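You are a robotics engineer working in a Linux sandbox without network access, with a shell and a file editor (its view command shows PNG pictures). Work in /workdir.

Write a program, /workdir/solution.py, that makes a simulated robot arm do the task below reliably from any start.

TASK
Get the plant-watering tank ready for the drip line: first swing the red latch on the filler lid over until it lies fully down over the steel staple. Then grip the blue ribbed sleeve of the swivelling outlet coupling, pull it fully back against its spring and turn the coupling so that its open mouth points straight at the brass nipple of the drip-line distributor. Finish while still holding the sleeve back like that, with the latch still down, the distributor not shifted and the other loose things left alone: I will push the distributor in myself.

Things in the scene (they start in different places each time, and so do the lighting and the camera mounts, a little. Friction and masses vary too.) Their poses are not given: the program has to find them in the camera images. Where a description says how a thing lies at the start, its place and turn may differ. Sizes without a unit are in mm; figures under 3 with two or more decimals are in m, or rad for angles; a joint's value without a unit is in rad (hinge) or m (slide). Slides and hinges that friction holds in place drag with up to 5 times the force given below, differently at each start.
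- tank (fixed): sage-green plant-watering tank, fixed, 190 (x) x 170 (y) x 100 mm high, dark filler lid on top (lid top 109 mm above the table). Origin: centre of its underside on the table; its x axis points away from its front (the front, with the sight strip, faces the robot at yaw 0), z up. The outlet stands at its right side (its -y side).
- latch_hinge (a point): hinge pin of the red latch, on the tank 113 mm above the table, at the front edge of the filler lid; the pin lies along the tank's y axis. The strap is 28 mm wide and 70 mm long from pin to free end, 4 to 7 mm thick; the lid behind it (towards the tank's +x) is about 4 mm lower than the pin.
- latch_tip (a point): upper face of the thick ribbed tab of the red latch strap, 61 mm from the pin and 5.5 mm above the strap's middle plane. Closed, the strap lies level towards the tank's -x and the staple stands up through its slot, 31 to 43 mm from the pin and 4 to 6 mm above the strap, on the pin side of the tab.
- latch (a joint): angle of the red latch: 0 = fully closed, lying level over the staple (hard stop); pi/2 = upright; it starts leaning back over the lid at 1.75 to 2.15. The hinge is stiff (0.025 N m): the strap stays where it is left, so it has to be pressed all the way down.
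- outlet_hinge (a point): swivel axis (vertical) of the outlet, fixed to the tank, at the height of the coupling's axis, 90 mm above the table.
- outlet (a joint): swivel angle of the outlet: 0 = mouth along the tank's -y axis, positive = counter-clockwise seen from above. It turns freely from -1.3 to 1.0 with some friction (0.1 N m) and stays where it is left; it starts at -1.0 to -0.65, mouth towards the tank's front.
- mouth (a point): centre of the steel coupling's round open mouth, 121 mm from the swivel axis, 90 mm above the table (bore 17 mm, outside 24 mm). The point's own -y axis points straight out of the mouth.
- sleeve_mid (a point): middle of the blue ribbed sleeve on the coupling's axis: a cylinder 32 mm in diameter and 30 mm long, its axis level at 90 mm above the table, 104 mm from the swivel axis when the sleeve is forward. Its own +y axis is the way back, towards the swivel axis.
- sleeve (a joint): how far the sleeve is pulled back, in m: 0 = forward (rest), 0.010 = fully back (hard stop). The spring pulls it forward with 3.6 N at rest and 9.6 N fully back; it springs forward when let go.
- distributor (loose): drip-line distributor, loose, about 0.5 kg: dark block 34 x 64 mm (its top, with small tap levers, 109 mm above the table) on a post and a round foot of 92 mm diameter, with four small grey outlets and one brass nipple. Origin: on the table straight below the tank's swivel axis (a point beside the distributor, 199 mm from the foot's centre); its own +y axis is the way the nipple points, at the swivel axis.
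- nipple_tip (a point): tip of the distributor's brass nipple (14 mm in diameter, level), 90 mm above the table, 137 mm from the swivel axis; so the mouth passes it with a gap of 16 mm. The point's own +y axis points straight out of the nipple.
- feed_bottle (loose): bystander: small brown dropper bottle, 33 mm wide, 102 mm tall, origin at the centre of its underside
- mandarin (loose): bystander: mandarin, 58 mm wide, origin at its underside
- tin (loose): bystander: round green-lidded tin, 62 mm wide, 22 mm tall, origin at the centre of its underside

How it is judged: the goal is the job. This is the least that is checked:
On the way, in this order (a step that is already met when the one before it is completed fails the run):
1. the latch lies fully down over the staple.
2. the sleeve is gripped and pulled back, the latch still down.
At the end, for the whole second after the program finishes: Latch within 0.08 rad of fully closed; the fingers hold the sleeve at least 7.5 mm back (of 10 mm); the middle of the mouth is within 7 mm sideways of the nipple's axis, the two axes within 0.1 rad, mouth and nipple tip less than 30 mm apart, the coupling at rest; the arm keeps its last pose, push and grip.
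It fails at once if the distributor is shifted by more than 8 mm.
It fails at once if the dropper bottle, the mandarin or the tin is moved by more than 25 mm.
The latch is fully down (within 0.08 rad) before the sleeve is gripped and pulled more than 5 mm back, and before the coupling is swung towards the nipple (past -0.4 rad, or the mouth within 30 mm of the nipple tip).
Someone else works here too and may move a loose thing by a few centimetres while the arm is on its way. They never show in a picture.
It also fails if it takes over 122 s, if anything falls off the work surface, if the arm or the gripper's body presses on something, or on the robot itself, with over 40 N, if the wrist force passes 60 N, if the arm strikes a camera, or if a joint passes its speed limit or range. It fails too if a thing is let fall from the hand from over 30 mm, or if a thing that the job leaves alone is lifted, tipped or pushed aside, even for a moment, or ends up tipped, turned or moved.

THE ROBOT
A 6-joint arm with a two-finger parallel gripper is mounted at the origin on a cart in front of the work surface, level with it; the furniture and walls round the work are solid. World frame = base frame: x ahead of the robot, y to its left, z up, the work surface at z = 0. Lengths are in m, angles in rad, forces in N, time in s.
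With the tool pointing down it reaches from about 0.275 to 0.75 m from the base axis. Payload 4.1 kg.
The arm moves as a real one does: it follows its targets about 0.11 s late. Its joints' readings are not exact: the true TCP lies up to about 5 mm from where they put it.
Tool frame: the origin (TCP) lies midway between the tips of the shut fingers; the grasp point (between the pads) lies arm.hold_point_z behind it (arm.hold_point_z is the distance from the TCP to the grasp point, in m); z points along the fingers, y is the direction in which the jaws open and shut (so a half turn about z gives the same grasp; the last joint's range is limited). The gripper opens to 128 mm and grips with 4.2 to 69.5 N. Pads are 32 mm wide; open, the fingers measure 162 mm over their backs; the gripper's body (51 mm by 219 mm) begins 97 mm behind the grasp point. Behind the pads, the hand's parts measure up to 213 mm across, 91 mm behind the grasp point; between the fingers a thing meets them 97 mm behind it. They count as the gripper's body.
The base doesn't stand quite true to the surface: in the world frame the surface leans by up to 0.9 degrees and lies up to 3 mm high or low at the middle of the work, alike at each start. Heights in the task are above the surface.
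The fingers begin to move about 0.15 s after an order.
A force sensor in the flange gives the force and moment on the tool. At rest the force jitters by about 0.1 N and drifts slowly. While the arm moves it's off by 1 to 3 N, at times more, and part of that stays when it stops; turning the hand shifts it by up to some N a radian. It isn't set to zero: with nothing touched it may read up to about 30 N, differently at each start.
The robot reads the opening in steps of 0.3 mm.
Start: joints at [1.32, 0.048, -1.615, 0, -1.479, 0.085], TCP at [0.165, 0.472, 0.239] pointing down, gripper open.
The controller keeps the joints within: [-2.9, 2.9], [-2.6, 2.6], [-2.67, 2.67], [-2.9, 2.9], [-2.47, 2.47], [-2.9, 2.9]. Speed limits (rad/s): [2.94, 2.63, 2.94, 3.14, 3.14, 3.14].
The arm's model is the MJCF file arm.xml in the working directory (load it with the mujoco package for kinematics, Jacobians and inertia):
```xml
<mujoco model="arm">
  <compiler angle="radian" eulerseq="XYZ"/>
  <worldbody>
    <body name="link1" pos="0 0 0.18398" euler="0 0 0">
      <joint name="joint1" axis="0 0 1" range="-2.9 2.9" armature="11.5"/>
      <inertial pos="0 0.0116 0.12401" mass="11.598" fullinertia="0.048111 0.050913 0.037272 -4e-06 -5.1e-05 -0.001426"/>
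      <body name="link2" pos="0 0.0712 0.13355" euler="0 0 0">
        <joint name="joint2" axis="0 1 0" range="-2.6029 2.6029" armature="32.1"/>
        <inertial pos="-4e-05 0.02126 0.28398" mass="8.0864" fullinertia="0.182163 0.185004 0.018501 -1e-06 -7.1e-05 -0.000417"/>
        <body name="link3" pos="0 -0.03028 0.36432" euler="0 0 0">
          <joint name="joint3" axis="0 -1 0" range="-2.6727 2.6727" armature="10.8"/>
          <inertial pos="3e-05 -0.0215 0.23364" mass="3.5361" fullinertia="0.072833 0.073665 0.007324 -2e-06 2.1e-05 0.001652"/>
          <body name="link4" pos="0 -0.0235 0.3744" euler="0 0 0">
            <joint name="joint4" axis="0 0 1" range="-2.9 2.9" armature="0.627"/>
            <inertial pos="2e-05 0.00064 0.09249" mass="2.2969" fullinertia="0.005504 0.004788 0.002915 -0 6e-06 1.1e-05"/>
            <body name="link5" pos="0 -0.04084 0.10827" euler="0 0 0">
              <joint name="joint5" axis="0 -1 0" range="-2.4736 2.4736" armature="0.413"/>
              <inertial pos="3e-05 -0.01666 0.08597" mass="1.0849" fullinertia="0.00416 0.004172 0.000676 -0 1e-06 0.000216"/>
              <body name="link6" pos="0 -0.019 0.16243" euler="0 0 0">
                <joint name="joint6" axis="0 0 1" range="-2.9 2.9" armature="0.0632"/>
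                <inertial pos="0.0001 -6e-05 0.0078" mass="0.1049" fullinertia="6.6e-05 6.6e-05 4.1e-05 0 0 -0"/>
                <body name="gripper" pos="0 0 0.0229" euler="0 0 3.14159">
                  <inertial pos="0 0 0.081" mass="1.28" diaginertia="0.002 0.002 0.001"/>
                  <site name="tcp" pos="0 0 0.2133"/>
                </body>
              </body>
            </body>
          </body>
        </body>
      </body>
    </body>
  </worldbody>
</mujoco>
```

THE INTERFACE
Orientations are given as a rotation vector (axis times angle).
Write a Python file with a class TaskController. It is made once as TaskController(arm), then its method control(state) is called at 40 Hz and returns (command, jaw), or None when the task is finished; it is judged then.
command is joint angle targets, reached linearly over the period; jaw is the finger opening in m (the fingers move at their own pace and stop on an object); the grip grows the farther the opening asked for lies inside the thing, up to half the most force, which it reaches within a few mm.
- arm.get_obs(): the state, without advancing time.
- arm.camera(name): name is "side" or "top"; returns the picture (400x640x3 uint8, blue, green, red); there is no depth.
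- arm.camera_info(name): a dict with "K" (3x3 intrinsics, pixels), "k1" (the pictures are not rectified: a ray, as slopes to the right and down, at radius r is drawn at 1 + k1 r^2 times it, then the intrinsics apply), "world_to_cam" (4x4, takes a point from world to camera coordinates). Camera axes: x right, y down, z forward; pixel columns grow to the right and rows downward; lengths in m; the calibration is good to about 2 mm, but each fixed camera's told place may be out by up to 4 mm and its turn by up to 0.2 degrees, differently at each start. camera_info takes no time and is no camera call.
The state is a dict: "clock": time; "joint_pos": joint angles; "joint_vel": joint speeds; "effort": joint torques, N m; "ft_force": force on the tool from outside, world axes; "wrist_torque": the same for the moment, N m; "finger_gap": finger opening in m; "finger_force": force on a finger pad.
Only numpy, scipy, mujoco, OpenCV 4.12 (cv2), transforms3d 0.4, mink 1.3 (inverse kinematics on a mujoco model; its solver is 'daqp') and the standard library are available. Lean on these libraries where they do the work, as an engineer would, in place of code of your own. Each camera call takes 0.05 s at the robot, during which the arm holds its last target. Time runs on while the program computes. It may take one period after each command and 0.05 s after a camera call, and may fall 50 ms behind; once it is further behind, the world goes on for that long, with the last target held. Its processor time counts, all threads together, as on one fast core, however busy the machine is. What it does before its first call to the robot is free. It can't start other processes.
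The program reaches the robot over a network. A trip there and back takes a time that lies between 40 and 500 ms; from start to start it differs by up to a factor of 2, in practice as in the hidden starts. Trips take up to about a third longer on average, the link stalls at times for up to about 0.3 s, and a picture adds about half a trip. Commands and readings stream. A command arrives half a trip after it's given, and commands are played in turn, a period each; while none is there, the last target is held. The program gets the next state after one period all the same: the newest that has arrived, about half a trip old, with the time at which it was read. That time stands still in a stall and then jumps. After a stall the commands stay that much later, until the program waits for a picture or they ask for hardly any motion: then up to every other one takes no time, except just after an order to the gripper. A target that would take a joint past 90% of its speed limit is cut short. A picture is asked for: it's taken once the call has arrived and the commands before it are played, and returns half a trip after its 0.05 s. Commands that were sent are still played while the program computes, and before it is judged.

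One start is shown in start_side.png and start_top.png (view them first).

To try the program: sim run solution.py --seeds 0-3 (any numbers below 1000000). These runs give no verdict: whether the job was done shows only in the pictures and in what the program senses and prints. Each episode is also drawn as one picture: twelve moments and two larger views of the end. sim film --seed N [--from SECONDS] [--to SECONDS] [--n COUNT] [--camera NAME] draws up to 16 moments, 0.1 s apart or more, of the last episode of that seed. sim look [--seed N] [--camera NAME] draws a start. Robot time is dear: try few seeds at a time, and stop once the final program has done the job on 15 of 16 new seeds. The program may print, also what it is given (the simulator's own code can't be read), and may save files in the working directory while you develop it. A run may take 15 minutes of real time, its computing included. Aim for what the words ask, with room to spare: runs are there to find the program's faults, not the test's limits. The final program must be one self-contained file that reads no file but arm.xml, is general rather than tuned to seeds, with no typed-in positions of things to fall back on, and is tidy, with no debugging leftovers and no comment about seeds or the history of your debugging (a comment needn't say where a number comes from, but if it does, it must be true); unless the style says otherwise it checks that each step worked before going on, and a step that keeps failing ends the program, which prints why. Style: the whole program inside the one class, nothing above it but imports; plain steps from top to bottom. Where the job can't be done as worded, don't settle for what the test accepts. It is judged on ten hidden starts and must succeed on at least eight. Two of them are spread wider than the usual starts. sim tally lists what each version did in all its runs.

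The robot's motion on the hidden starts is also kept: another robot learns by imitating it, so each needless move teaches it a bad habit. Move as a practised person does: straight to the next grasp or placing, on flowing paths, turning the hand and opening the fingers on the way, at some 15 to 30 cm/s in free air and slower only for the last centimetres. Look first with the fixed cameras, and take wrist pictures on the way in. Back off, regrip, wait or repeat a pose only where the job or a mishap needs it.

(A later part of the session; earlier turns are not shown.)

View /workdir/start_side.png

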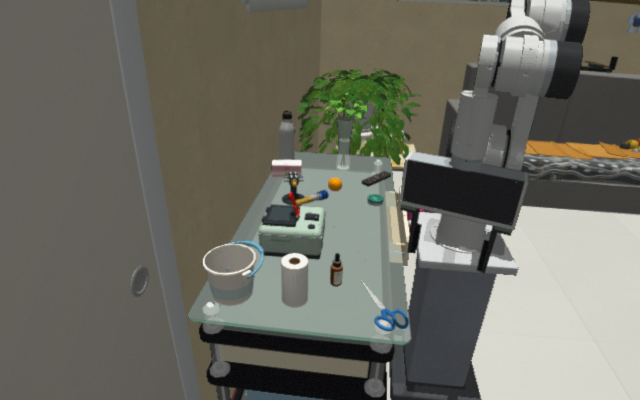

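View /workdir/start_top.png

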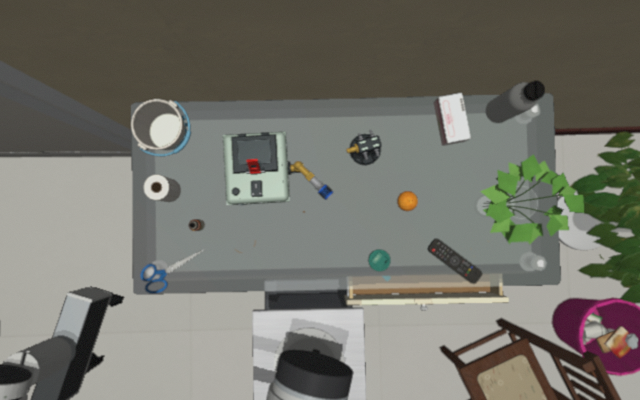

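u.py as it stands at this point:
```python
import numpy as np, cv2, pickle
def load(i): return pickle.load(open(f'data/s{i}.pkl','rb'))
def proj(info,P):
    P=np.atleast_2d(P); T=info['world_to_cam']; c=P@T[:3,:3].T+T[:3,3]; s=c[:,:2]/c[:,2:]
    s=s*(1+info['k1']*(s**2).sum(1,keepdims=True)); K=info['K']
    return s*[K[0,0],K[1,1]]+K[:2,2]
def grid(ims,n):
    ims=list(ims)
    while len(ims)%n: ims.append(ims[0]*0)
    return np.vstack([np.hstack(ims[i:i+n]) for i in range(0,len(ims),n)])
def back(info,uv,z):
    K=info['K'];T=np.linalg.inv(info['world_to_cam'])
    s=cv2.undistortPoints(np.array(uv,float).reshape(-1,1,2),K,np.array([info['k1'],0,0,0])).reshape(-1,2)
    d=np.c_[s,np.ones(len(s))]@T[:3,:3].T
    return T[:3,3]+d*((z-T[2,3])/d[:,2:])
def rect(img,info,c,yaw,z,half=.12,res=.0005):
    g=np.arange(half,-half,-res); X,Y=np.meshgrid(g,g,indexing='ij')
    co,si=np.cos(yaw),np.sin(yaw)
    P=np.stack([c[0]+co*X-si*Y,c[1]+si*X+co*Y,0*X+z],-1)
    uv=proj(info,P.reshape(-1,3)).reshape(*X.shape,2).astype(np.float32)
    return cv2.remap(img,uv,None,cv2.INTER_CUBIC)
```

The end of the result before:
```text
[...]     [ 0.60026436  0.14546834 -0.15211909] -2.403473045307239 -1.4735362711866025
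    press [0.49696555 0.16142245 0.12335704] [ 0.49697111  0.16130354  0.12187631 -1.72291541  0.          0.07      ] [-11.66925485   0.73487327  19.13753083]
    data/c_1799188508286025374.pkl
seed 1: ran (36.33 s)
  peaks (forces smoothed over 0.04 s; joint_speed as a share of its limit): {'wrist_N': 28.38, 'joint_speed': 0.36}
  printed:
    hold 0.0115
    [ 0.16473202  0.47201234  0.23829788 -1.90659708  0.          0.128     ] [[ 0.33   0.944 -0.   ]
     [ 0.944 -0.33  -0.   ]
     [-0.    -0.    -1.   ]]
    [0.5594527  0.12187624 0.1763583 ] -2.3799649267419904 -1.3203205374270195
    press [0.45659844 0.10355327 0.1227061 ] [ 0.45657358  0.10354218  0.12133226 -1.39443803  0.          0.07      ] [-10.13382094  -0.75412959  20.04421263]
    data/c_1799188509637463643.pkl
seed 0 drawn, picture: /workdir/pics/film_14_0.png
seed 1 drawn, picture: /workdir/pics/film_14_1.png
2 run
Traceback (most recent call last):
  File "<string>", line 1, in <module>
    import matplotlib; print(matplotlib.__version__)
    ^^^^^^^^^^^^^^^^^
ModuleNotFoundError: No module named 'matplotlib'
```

View /workdir/pics/film_14_0.png

```bash
cd /workdir; cat > an.py <<'E'
from u import *
import sys
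np.set_printoptions(precision=1,suppress=True,linewidth=200,floatmode='fixed')
ims=[]
for s in sys.argv[1:]:
    d=pickle.load(open(f'data/r{s}.pkl','rb')); x=d['x'];H=x['H']; last=None
    print('seed',s)
    for i,(tag,st,pose,w) in enumerate(d['log']):
        if tag!=last and tag in('go','grip'): f0=st['ft_force'];m0=st['wrist_torque']
        last=tag
        if i%(20 if tag in('swing','end','go2') else 10): continue
        F=st['ft_force']-f0; M=st['wrist_torque']-m0
        if tag in('go','press','go2'): print(tag,'%.2f'%st['clock'],(pose[:3]-x['pin'])[[0,2]]*1e3,(w-x['pin'])[[0,2]]*1e3,F)
        else:
            a=pose[3]; R=np.array([[np.cos(a),np.sin(a),0],[-np.sin(a),np.cos(a),0],[0,0,1]])
            print(tag,'%.2f %.2f'%(st['clock'],a),'r %.2f %.2f z %.1f %.1f'%(np.linalg.norm((pose[:3]-H)[:2])*1e3,np.linalg.norm((w-H)[:2])*1e3,pose[2]*1e3,w[2]*1e3),R@F,R@M*10,'%.1f %.0f'%(st['finger_gap']*1e3,st['finger_force']))
    for tag,n,im,info in d['pics']:
        c=proj(info,x['pin'] if tag in('go','press') else (x['N']+H)/2)[0]
        ims.append(cv2.resize(cv2.getRectSubPix(im,(110,100),tuple(map(float,c.round()))),None,fx=4,fy=4,interpolation=cv2.INTER_CUBIC))
    ims.append(ims[0]*0)
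cv2.imwrite('pics/a.png',grid(ims,4))
E
python an.py 0 1
```

View /workdir/pics/a.png

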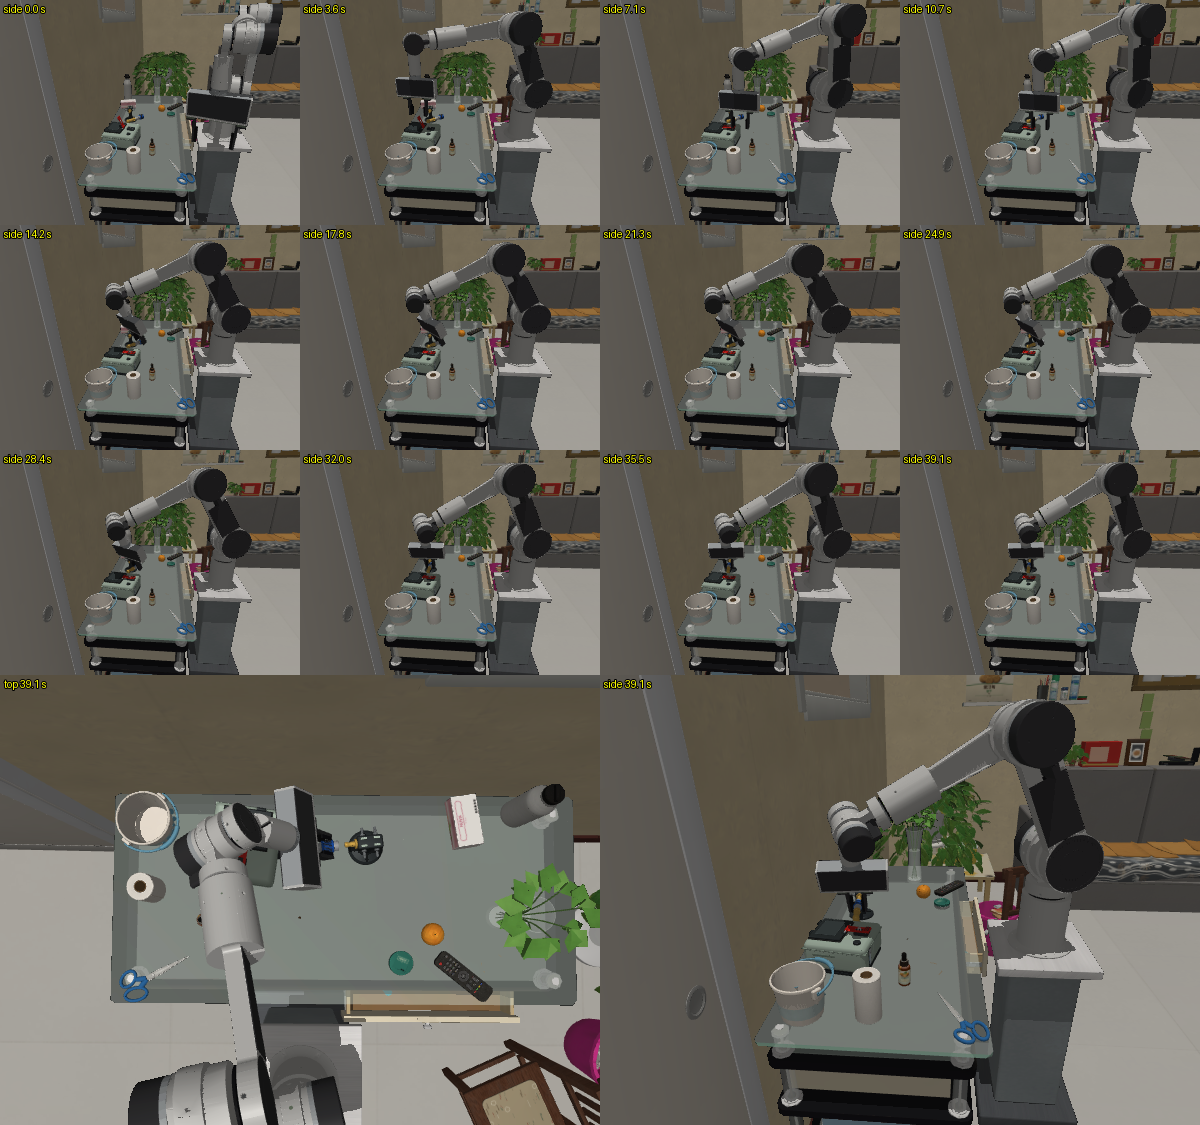

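```text
seed 0
go 0.00 [-437.0  125.3] [-437.0  125.3] [0.0 0.0 0.0]
go 0.85 [-434.2  125.1] [-437.0  125.3] [-0.0 -0.1  0.1]
go 1.11 [-401.3  123.3] [-437.0  125.3] [ 0.2 -0.0 -0.1]
go 1.32 [-342.3  120.1] [-437.0  125.3] [-0.2  0.0 -0.2]
go 1.60 [-281.5  116.7] [-422.8  124.1] [-1.3  2.6 -0.1]
go 1.82 [-220.8  113.3] [-377.3  122.0] [-0.6  0.8  0.3]
go 2.09 [-160.0  110.0] [-312.1  119.1] [-0.6  0.8 -0.6]
go 2.36 [-99.3 106.6] [-247.7  115.5] [-1.9  1.0 -0.9]
go 2.56 [-38.7 103.1] [-199.2  112.8] [-1.0  0.4  0.7]
go 2.86 [ 9.4 92.7] [-130.2  108.4] [-0.4 -0.4  0.2]
go 3.08 [18.5 62.8] [-84.5 107.1] [-0.2  2.5  1.1]
go 3.33 [ 5.0 46.8] [-23.6 102.3] [-0.3 -0.7 -0.9]
go 3.55 [-18.9  47.2] [14.5 89.6] [ 0.3 -1.4 -0.6]
go 3.81 [-41.3  50.0] [15.6 57.1] [-0.4 -0.4 -1.2]
go 4.08 [-60.6  50.5] [-2.2 46.0] [-0.4 -0.7 -0.3]
go 4.35 [-78.6  43.3] [-26.9  49.9] [ 1.0 -1.0  0.4]
go 4.59 [-93.5  31.2] [-47.5  50.8] [ 2.3  0.1 -3.9]
go 4.86 [-102.4   20.1] [-67.2  48.6] [ 2.0 -1.0 -0.6]
go 5.05 [-104.7   16.2] [-80.8  42.1] [ 1.5 -0.4  0.4]
go 5.32 [-104.8   16.0] [-96.2  28.5] [ 1.3  0.2 -0.6]
go 5.59 [-104.8   16.0] [-103.9   17.9] [-0.5  0.3  1.4]
go 5.83 [-104.8   16.0] [-104.5   16.1] [ 0.4 -1.0  1.3]
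press 6.87 [-104.8   15.4] [-104.7   16.0] [ 0.5 -0.4  1.2]
press 7.12 [-104.8   14.7] [-104.7   16.0] [ 0.5 -0.7  1.3]
press 7.38 [-104.8   14.0] [-104.7   16.0] [ 0.7 -0.3  1.3]
press 7.62 [-104.8   13.5] [-104.8   15.5] [-0.0  0.4  1.6]
press 7.88 [-104.8   12.8] [-104.9   14.6] [-0.9  0.4  2.2]
press 8.07 [-104.8   12.1] [-105.0   13.8] [-1.9  1.4  2.1]
press 8.38 [-104.8   11.3] [-104.9   13.1] [-3.0  0.8  2.6]
press 8.60 [-104.8   10.6] [-104.9   12.4] [-2.7  0.4  2.3]
press 8.82 [-104.8    9.9] [-104.9   11.9] [-3.3  0.8  1.9]
press 9.12 [-104.8    9.2] [-104.8   11.1] [-4.3  0.1  4.6]
press 9.38 [-104.8    8.9] [-104.8   10.8] [-6.6  0.8 10.1]
press 9.62 [-104.8    8.9] [-104.8   10.6] [-9.1  0.8 15.7]
press 9.88 [-104.8    8.9] [-104.8   10.4] [-11.1   0.3  19.4]
go2 11.92 [-104.8   15.3] [-104.8   10.4] [-11.3   0.3  20.1]
go2 12.41 [-99.2  46.2] [-104.8   10.4] [-9.9  0.6 17.8]
go2 12.92 [-86.7  37.4] [-100.4   49.0] [-1.1  0.2 -0.4]
go2 13.42 [-83.6  -2.5] [-89.7  43.0] [ 1.9  1.1 -1.2]
go2 13.92 [-83.6 -33.1] [-83.2  12.4] [ 0.6 -2.6 -2.6]
go2 14.42 [-83.6 -33.4] [-84.5 -31.2] [ 2.0 -1.5 -2.7]
grip 14.87 -2.40 r 108.90 108.71 z 79.6 79.8 [ 0.1 -0.0 -0.2] [-0.0 -0.1  0.0] 64.0 0
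grip 15.15 -2.40 r 108.90 108.83 z 79.6 79.8 [ 0.3 -0.1 -0.1] [-0.1 -0.2 -0.0] 64.0 0
grip 15.39 -2.40 r 108.90 108.82 z 79.6 79.8 [ 0.2  0.1 -0.0] [-0.0 -0.1  0.0] 64.0 0
grip 15.67 -2.40 r 108.90 108.89 z 79.6 79.8 [ 1.9 -0.5 -0.0] [-1.6 -3.0 -1.9] 30.5 35
grip 15.87 -2.40 r 108.90 108.89 z 79.6 79.8 [ 0.8 -0.8  0.3] [-1.7 -2.1 -2.0] 30.5 35
grip 16.15 -2.40 r 108.90 108.90 z 79.6 79.8 [ 0.3 -0.6  2.1] [-1.6 -2.6 -1.8] 30.5 35
pull 17.90 -2.40 r 108.15 108.90 z 79.6 79.7 [-0.2 -0.7  3.5] [-1.4 -2.9 -1.8] 30.5 35
pull 18.17 -2.40 r 106.90 108.90 z 79.6 79.7 [-0.4 -0.8  3.5] [-1.5 -2.9 -1.8] 30.5 35
pull 18.41 -2.40 r 105.65 108.91 z 79.6 79.7 [-0.2 -0.6  4.0] [-1.6 -3.3 -1.8] 30.5 35
pull 18.60 -2.40 r 104.40 108.87 z 79.6 79.7 [ 3.6 -1.2  4.7] [ -2.2 -10.9  -2.0] 30.5 35
pull 18.88 -2.40 r 103.15 107.78 z 79.6 79.7 [ 4.4 -1.1  4.9] [ -2.3 -13.3  -1.7] 30.5 35
pull 19.15 -2.40 r 101.90 106.63 z 79.6 79.7 [ 4.8 -0.3  5.0] [ -1.9 -14.4  -1.5] 30.5 35
pull 19.43 -2.40 r 100.82 105.44 z 79.6 79.8 [ 5.7 -0.9  4.6] [ -1.8 -15.9  -1.4] 30.5 35
pull 19.66 -2.40 r 100.45 104.43 z 79.6 79.8 [ 5.7 -1.4  5.3] [ -1.7 -16.9  -1.3] 30.5 35
pull 19.88 -2.40 r 100.07 103.45 z 79.6 79.8 [ 6.9 -0.9  5.1] [ -1.4 -18.2  -1.2] 30.5 35
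pull 20.18 -2.40 r 99.70 102.55 z 79.6 79.8 [ 6.7 -0.8  6.2] [ -1.5 -19.7  -1.3] 30.5 35
pull 20.43 -2.40 r 99.32 102.31 z 79.6 79.8 [ 7.4 -0.3  4.7] [ -1.1 -19.2  -1.0] 30.5 35
pull 20.68 -2.40 r 98.95 101.91 z 79.6 79.8 [ 7.2 -0.2  4.9] [ -1.1 -19.9  -1.0] 30.5 35
pull 20.90 -2.40 r 98.57 101.63 z 79.6 79.8 [ 7.6 -0.3  4.9] [ -1.0 -20.2  -1.0] 30.5 35
pull 21.16 -2.40 r 98.20 101.38 z 79.6 79.8 [ 8.0 -0.3  4.9] [ -1.1 -20.5  -0.9] 30.5 35
pull 21.43 -2.40 r 97.82 100.92 z 79.6 79.8 [ 7.7 -0.7  5.3] [ -1.1 -21.1  -1.0] 30.5 35
pull 21.62 -2.40 r 97.45 100.69 z 79.6 79.8 [ 8.1 -0.8  4.9] [ -1.0 -21.3  -0.9] 30.5 35
pull 21.91 -2.40 r 97.07 100.33 z 79.6 79.8 [ 8.3 -0.5  5.2] [ -1.0 -21.6  -1.0] 30.5 35
pull 22.15 -2.40 r 96.70 100.01 z 79.6 79.8 [ 8.7 -1.0  4.8] [ -0.9 -22.1  -0.8] 30.5 35
pull 22.43 -2.40 r 96.32 99.69 z 79.6 79.8 [ 8.4 -0.6  5.2] [ -0.9 -22.5  -0.9] 30.5 35
pull 22.68 -2.40 r 95.95 99.49 z 79.6 79.8 [ 9.2 -0.2  4.7] [ -0.7 -22.7  -0.7] 30.5 35
pull 22.92 -2.40 r 95.57 98.98 z 79.6 79.8 [ 9.0 -0.7  5.2] [ -0.8 -23.4  -0.8] 30.5 35
pull 23.12 -2.40 r 95.20 98.86 z 79.6 79.8 [10.8  0.3  4.9] [  0.9 -25.5   0.1] 30.5 35
pull 23.42 -2.40 r 94.82 98.85 z 79.6 79.8 [12.4  0.7  4.8] [  2.2 -29.0   0.7] 30.5 35
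pull 23.67 -2.40 r 94.45 98.83 z 79.6 79.8 [14.3  1.6  4.5] [  3.8 -32.2   1.6] 30.5 35
pull 23.91 -2.40 r 94.07 98.82 z 79.6 79.8 [15.6  2.7  4.7] [  5.1 -35.3   2.3] 30.5 35
pull 24.06 -2.40 r 94.00 98.82 z 79.6 79.9 [16.5  2.5  4.1] [  5.3 -36.6   2.3] 30.5 35
pull 24.38 -2.40 r 94.00 98.81 z 79.6 79.9 [18.7  3.0  4.3] [  5.8 -40.6   2.4] 30.5 35
pull 24.66 -2.40 r 94.00 98.80 z 79.6 79.9 [18.9  2.7  3.9] [  5.8 -41.3   2.4] 30.5 35
pull 24.93 -2.40 r 94.00 98.80 z 79.6 79.9 [19.6  2.5  4.7] [  5.9 -42.7   2.4] 30.5 35
swing 25.40 -2.40 r 94.24 98.81 z 79.8 79.9 [19.7  2.7  4.7] [  5.5 -42.6   2.4] 30.5 35
swing 25.92 -2.37 r 94.50 98.83 z 80.0 79.9 [17.9  0.5  4.1] [  1.7 -39.0   0.1] 30.5 35
swing 26.40 -2.33 r 94.61 98.85 z 80.3 79.9 [17.5 -0.9  4.0] [ -1.4 -36.8  -1.8] 30.5 35
swing 26.92 -2.27 r 94.68 98.85 z 80.4 79.9 [16.4 -2.0  1.8] [ -2.2 -34.1  -2.0] 30.5 35
swing 27.43 -2.20 r 94.69 98.83 z 80.5 79.9 [16.1 -2.4 -0.3] [ -3.2 -32.4  -2.1] 30.5 35
swing 27.88 -2.12 r 94.68 98.83 z 80.5 79.8 [15.8 -4.2  0.1] [ -5.7 -31.3  -2.2] 30.5 35
swing 28.39 -2.04 r 94.66 98.78 z 80.5 79.8 [15.5 -4.4 -0.2] [ -6.8 -30.5  -2.0] 30.5 35
swing 28.89 -1.95 r 94.64 98.70 z 80.5 79.8 [16.0 -5.8 -0.3] [ -8.5 -29.7  -2.0] 30.5 35
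swing 29.43 -1.86 r 94.60 98.59 z 80.5 79.7 [15.2 -6.9 -0.6] [-10.0 -28.4  -2.0] 30.5 35
swing 29.88 -1.78 r 94.47 98.47 z 80.5 79.7 [13.7 -8.1 -1.1] [-11.7 -27.3  -2.1] 30.5 35
swing 30.43 -1.70 r 94.35 98.27 z 80.4 79.6 [14.4 -8.0 -1.0] [-12.6 -26.7  -1.8] 30.5 35
swing 30.90 -1.63 r 94.20 98.09 z 80.4 79.6 [14.3 -9.6 -0.0] [-14.0 -26.4  -2.0] 30.5 35
swing 31.43 -1.57 r 94.05 97.86 z 80.4 79.6 [ 14.6 -10.2  -0.6] [-14.6 -25.9  -1.9] 30.5 35
swing 31.82 -1.52 r 93.89 97.69 z 80.4 79.6 [13.8 -9.8 -0.0] [-15.1 -25.8  -1.9] 30.5 35
swing 32.42 -1.49 r 93.74 97.47 z 80.3 79.5 [ 14.0 -10.5  -0.6] [-14.9 -26.1  -1.9] 30.5 35
swing 32.92 -1.47 r 93.65 97.33 z 80.3 79.5 [ 15.1 -11.0  -0.6] [-15.0 -27.1  -1.9] 30.5 35
end 33.42 -1.47 r 93.65 97.23 z 80.3 79.5 [15.4 -9.8 -0.3] [-14.1 -28.0  -1.8] 30.5 35
end 33.92 -1.47 r 93.65 97.20 z 80.3 79.5 [ 15.3 -10.1  -0.8] [-14.1 -28.3  -1.9] 30.5 35
end 34.38 -1.47 r 93.65 97.20 z 80.3 79.5 [15.6 -9.9 -1.2] [-14.0 -28.3  -1.7] 30.5 35
end 34.92 -1.47 r 93.65 97.20 z 80.3 79.5 [15.7 -9.6 -0.9] [-14.0 -28.4  -1.8] 30.5 35
end 35.41 -1.47 r 93.65 97.21 z 80.3 79.5 [ 15.5 -10.2  -0.7] [-14.0 -28.4  -1.8] 30.5 35
end 35.84 -1.47 r 93.65 97.21 z 80.3 79.5 [ 15.7 -10.0  -1.0] [-14.1 -28.4  -1.8] 30.5 35
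seed 1
go 0.00 [-396.2  125.3] [-396.2  125.3] [0.0 0.0 0.0]
go 0.61 [-393.6  125.1] [-396.2  125.3] [-0.0  0.1 -0.4]
go 0.91 [-362.4  123.2] [-396.2  125.3] [ 0.0  0.1 -0.2]
go 1.14 [-306.4  119.8] [-394.1  125.1] [-1.2  1.0 -0.6]
go 1.41 [-248.8  116.3] [-363.3  122.8] [ 0.6  1.6 -0.4]
go 1.66 [-191.3  112.8] [-306.9  120.4] [-0.4  2.8 -1.3]
go 1.88 [-133.7  109.3] [-256.8  117.5] [-0.5  2.4  2.1]
go 2.16 [-76.1 105.8] [-194.0  113.6] [ 1.7  2.3 -1.3]
go 2.38 [-19.5 101.7] [-142.3  110.5] [1.1 2.3 0.7]
go 2.66 [15.8 85.2] [-79.1 106.6] [1.2 1.5 2.0]
go 2.84 [16.4 55.0] [-36.6 103.9] [1.9 0.9 0.4]
go 3.14 [-1.8 46.4] [15.9 88.2] [2.3 1.3 1.1]
go 3.41 [-25.9  47.8] [14.7 54.7] [2.6 1.4 0.1]
go 3.65 [-47.0  50.9] [-1.3 45.9] [ 1.5  1.9 -1.4]
go 3.90 [-65.8  49.0] [-24.2  49.6] [1.5 2.3 1.1]
go 4.14 [-83.1  40.1] [-43.7  50.3] [ 3.6  3.1 -1.5]
go 4.39 [-96.6  27.4] [-62.5  50.3] [2.8 1.9 1.0]
go 4.66 [-103.2   18.1] [-81.6  41.1] [3.5 1.5 0.1]
go 4.90 [-104.3   16.0] [-95.3  29.0] [2.1 2.2 0.9]
go 5.15 [-104.4   16.0] [-103.1   18.7] [2.5 2.1 1.7]
go 5.39 [-104.4   16.0] [-104.1   16.1] [2.0 2.2 1.2]
press 5.64 [-104.4   15.9] [-104.2   16.1] [2.1 2.1 0.9]
press 6.50 [-104.4   15.2] [-104.3   16.0] [1.9 2.3 1.5]
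press 6.73 [-104.4   14.4] [-104.3   16.0] [1.4 2.1 1.6]
press 7.01 [-104.4   13.7] [-104.3   15.4] [1.6 2.2 1.6]
press 7.20 [-104.4   12.9] [-104.4   14.8] [0.5 2.1 1.4]
press 7.51 [-104.4   12.2] [-104.5   13.6] [-0.4  1.8  1.9]
press 7.76 [-104.4   11.4] [-104.4   13.0] [0.3 1.2 1.9]
press 7.99 [-104.4   10.7] [-104.4   12.3] [0.7 1.4 2.3]
press 8.25 [-104.4    9.9] [-104.3   11.5] [0.2 1.6 1.8]
press 8.49 [-104.4    9.2] [-104.4   10.8] [0.4 1.7 1.7]
press 8.72 [-104.4    8.4] [-104.4   10.4] [-2.4  1.7  7.4]
press 9.01 [-104.4    8.3] [-104.4   10.1] [-5.5  1.4 14.1]
press 9.26 [-104.4    8.3] [-104.3    9.8] [-7.7  1.2 20.3]
go2 9.50 [-104.4    8.3] [-104.3    9.7] [-8.1  1.4 21.0]
go2 11.28 [-103.8   29.2] [-104.3    9.7] [-7.9  1.0 21.1]
go2 11.79 [-77.9  44.1] [-105.3   25.2] [ 1.6  2.4 -0.5]
go2 12.28 [-46.6  30.0] [-79.6  48.1] [ 0.2  1.3 -0.3]
go2 12.76 [-44.4 -17.0] [-45.3  33.3] [-1.1 -0.7  3.3]
go2 13.28 [-44.4 -33.4] [-44.1 -12.1] [0.7 1.8 1.0]
go2 13.75 [-44.4 -33.4] [-44.5 -33.4] [-0.1  0.8  0.7]
grip 13.99 -2.38 r 108.90 108.74 z 79.6 79.8 [-0.1  0.4 -0.3] [ 0.1  0.0 -0.0] 64.0 0
grip 14.28 -2.38 r 108.90 108.84 z 79.6 79.8 [-0.1 -0.1 -0.3] [ 0.0  0.0 -0.0] 64.0 0
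grip 14.53 -2.38 r 108.90 108.85 z 79.6 79.8 [ 0.2  0.1 -0.2] [-0.0 -0.0 -0.1] 64.0 0
grip 14.75 -2.38 r 108.90 109.11 z 79.6 79.9 [ 4.3  6.7 -2.2] [10.8 -6.3  4.1] 34.3 3
grip 15.04 -2.38 r 108.90 109.38 z 79.6 79.9 [4.0 3.3 1.7] [ 5.4 -9.5 -2.1] 31.2 35
grip 15.29 -2.38 r 108.90 109.41 z 79.6 79.8 [4.3 3.7 2.5] [  6.2 -10.3  -1.7] 31.2 35
pull 16.67 -2.38 r 108.65 109.39 z 79.6 79.8 [4.4 3.9 2.2] [  6.8 -10.3  -1.4] 31.2 35
pull 16.94 -2.38 r 107.40 109.39 z 79.6 79.8 [4.5 3.9 2.5] [  6.9 -10.4  -1.5] 31.2 35
pull 17.17 -2.38 r 106.15 109.25 z 79.6 79.8 [4.6 3.2 2.4] [  5.6 -10.2  -2.0] 31.2 35
pull 17.43 -2.38 r 104.90 108.34 z 79.6 79.8 [5.1 3.2 3.2] [  5.6 -12.6  -2.1] 31.2 35
pull 17.68 -2.38 r 103.65 107.15 z 79.6 79.8 [6.0 3.5 3.2] [  7.0 -14.0  -1.5] 31.2 35
pull 17.90 -2.38 r 102.40 106.19 z 79.6 79.8 [5.8 4.0 3.3] [  7.8 -14.9  -1.0] 31.2 35
pull 18.18 -2.38 r 101.15 105.00 z 79.6 79.8 [7.4 5.0 3.2] [  8.9 -16.1  -0.6] 31.2 35
pull 18.44 -2.38 r 100.60 103.84 z 79.6 79.9 [8.3 5.1 3.4] [  9.9 -17.5  -0.1] 31.2 35
pull 18.68 -2.38 r 100.22 102.87 z 79.6 79.9 [8.7 6.2 2.7] [ 10.8 -18.4   0.4] 31.2 35
pull 18.91 -2.38 r 99.85 102.24 z 79.6 79.9 [9.2 6.6 2.7] [ 11.1 -19.5   0.4] 31.2 35
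pull 19.18 -2.38 r 99.47 101.93 z 79.6 79.9 [10.0  6.7  2.5] [ 11.5 -19.5   0.6] 31.2 35
pull 19.43 -2.38 r 99.10 101.58 z 79.6 79.9 [9.6 7.0 2.4] [ 11.8 -19.9   0.8] 31.2 35
pull 19.68 -2.38 r 98.72 101.30 z 79.6 79.9 [10.4  6.9  2.0] [ 12.2 -20.1   1.0] 31.2 35
pull 19.88 -2.38 r 98.35 101.01 z 79.6 79.9 [10.3  7.3  2.0] [ 12.4 -20.5   1.0] 31.2 35
pull 20.18 -2.38 r 97.97 100.60 z 79.6 79.9 [10.6  6.9  2.1] [ 12.7 -21.0   1.3] 31.2 35
pull 20.43 -2.38 r 97.60 100.32 z 79.6 79.9 [10.3  7.3  1.5] [ 12.9 -21.3   1.3] 31.2 35
pull 20.69 -2.38 r 97.22 99.94 z 79.6 79.9 [11.3  7.8  2.1] [ 13.3 -21.7   1.5] 31.2 35
pull 20.92 -2.38 r 96.85 99.66 z 79.6 79.9 [11.6  7.6  1.7] [ 13.5 -21.9   1.6] 31.2 35
pull 21.18 -2.38 r 96.47 99.51 z 79.6 79.9 [12.9  8.8  1.7] [ 15.3 -24.7   2.5] 31.2 35
pull 21.42 -2.38 r 96.10 99.49 z 79.6 79.9 [14.2  9.3  1.9] [ 16.8 -27.6   3.3] 31.2 35
pull 21.67 -2.38 r 95.76 99.47 z 79.6 79.9 [16.1  9.4  1.7] [ 17.4 -30.4   3.5] 31.2 35
pull 21.94 -2.38 r 95.76 99.46 z 79.6 79.9 [17.4  9.5  1.5] [ 17.6 -33.2   3.5] 31.2 35
pull 22.18 -2.38 r 95.76 99.44 z 79.6 79.9 [18.1  9.3  2.1] [ 17.8 -35.6   3.5] 31.2 35
pull 22.43 -2.38 r 95.76 99.45 z 79.6 79.9 [18.2  9.4  1.6] [ 17.8 -35.6   3.5] 31.2 35
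swing 22.94 -2.38 r 95.85 99.45 z 79.6 79.9 [18.0  9.3  1.8] [ 17.7 -35.7   3.5] 31.2 35
swing 23.43 -2.35 r 96.03 99.44 z 79.7 79.9 [18.3  8.4  1.8] [ 16.2 -35.8   2.8] 31.2 35
swing 23.94 -2.31 r 96.07 99.54 z 79.9 79.9 [15.3  3.2  4.1] [  5.9 -34.3  -5.0] 31.5 35
swing 24.43 -2.25 r 96.10 99.85 z 80.1 79.9 [17.2  2.3  2.4] [  4.7 -35.3  -5.1] 31.5 35
swing 24.94 -2.17 r 96.23 100.29 z 80.2 79.8 [18.4  1.4  0.3] [  3.5 -37.1  -5.2] 31.5 35
swing 25.43 -2.09 r 96.50 100.80 z 80.2 79.8 [20.9  0.3  0.6] [  1.7 -39.6  -5.3] 31.5 35
swing 25.93 -2.00 r 96.90 101.38 z 80.2 79.8 [21.6 -0.5 -0.5] [ -0.4 -41.8  -5.5] 31.5 35
swing 26.43 -1.90 r 97.39 101.95 z 80.1 79.7 [23.6 -1.9 -1.2] [ -2.9 -43.6  -5.5] 31.2 35
swing 26.80 -1.80 r 97.98 102.38 z 80.1 79.7 [24.3 -3.7 -0.6] [ -5.8 -44.3  -5.5] 31.2 35
swing 27.42 -1.70 r 98.55 102.96 z 80.0 79.6 [23.4 -4.4 -0.2] [ -8.8 -45.3  -5.3] 31.2 35
swing 27.92 -1.61 r 99.13 103.41 z 80.0 79.6 [23.5 -5.9 -1.4] [-11.0 -44.5  -5.3] 31.2 35
swing 28.40 -1.52 r 99.69 103.77 z 79.9 79.5 [23.8 -5.9 -1.1] [-13.4 -43.5  -5.2] 31.2 35
swing 28.91 -1.45 r 100.20 104.07 z 79.9 79.5 [22.3 -6.9 -0.6] [-15.7 -42.2  -5.2] 31.2 35
swing 29.43 -1.39 r 100.65 104.26 z 79.9 79.5 [22.4 -7.7 -0.5] [-17.6 -42.6  -4.9] 31.2 35
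swing 29.92 -1.35 r 101.24 104.35 z 79.8 79.5 [25.5 -8.8 -0.8] [-18.9 -46.4  -5.0] 31.2 35
swing 30.42 -1.32 r 101.74 104.15 z 79.8 79.5 [21.2 -5.0 -1.1] [-15.0 -40.9  -4.7] 30.7 34
end 30.92 -1.32 r 101.89 104.22 z 79.8 79.5 [19.2 -5.6  0.7] [-15.9 -36.6  -4.6] 30.7 35
end 31.43 -1.32 r 101.89 104.25 z 79.8 79.5 [17.7 -6.5  1.4] [-16.4 -34.8  -4.5] 30.7 35
end 31.92 -1.32 r 101.89 104.25 z 79.8 79.5 [17.5 -6.5  1.4] [-16.4 -34.8  -4.6] 30.7 35
end 32.42 -1.32 r 101.89 104.25 z 79.8 79.5 [17.5 -6.7  1.6] [-16.5 -34.6  -4.4] 30.7 35
end 32.90 -1.32 r 101.89 104.25 z 79.8 79.5 [17.4 -6.6  1.3] [-16.4 -34.8  -4.5] 30.7 35
end 33.38 -1.32 r 101.89 104.25 z 79.8 79.5 [17.6 -7.0  1.5] [-16.4 -34.7  -4.4] 30.7 35
```

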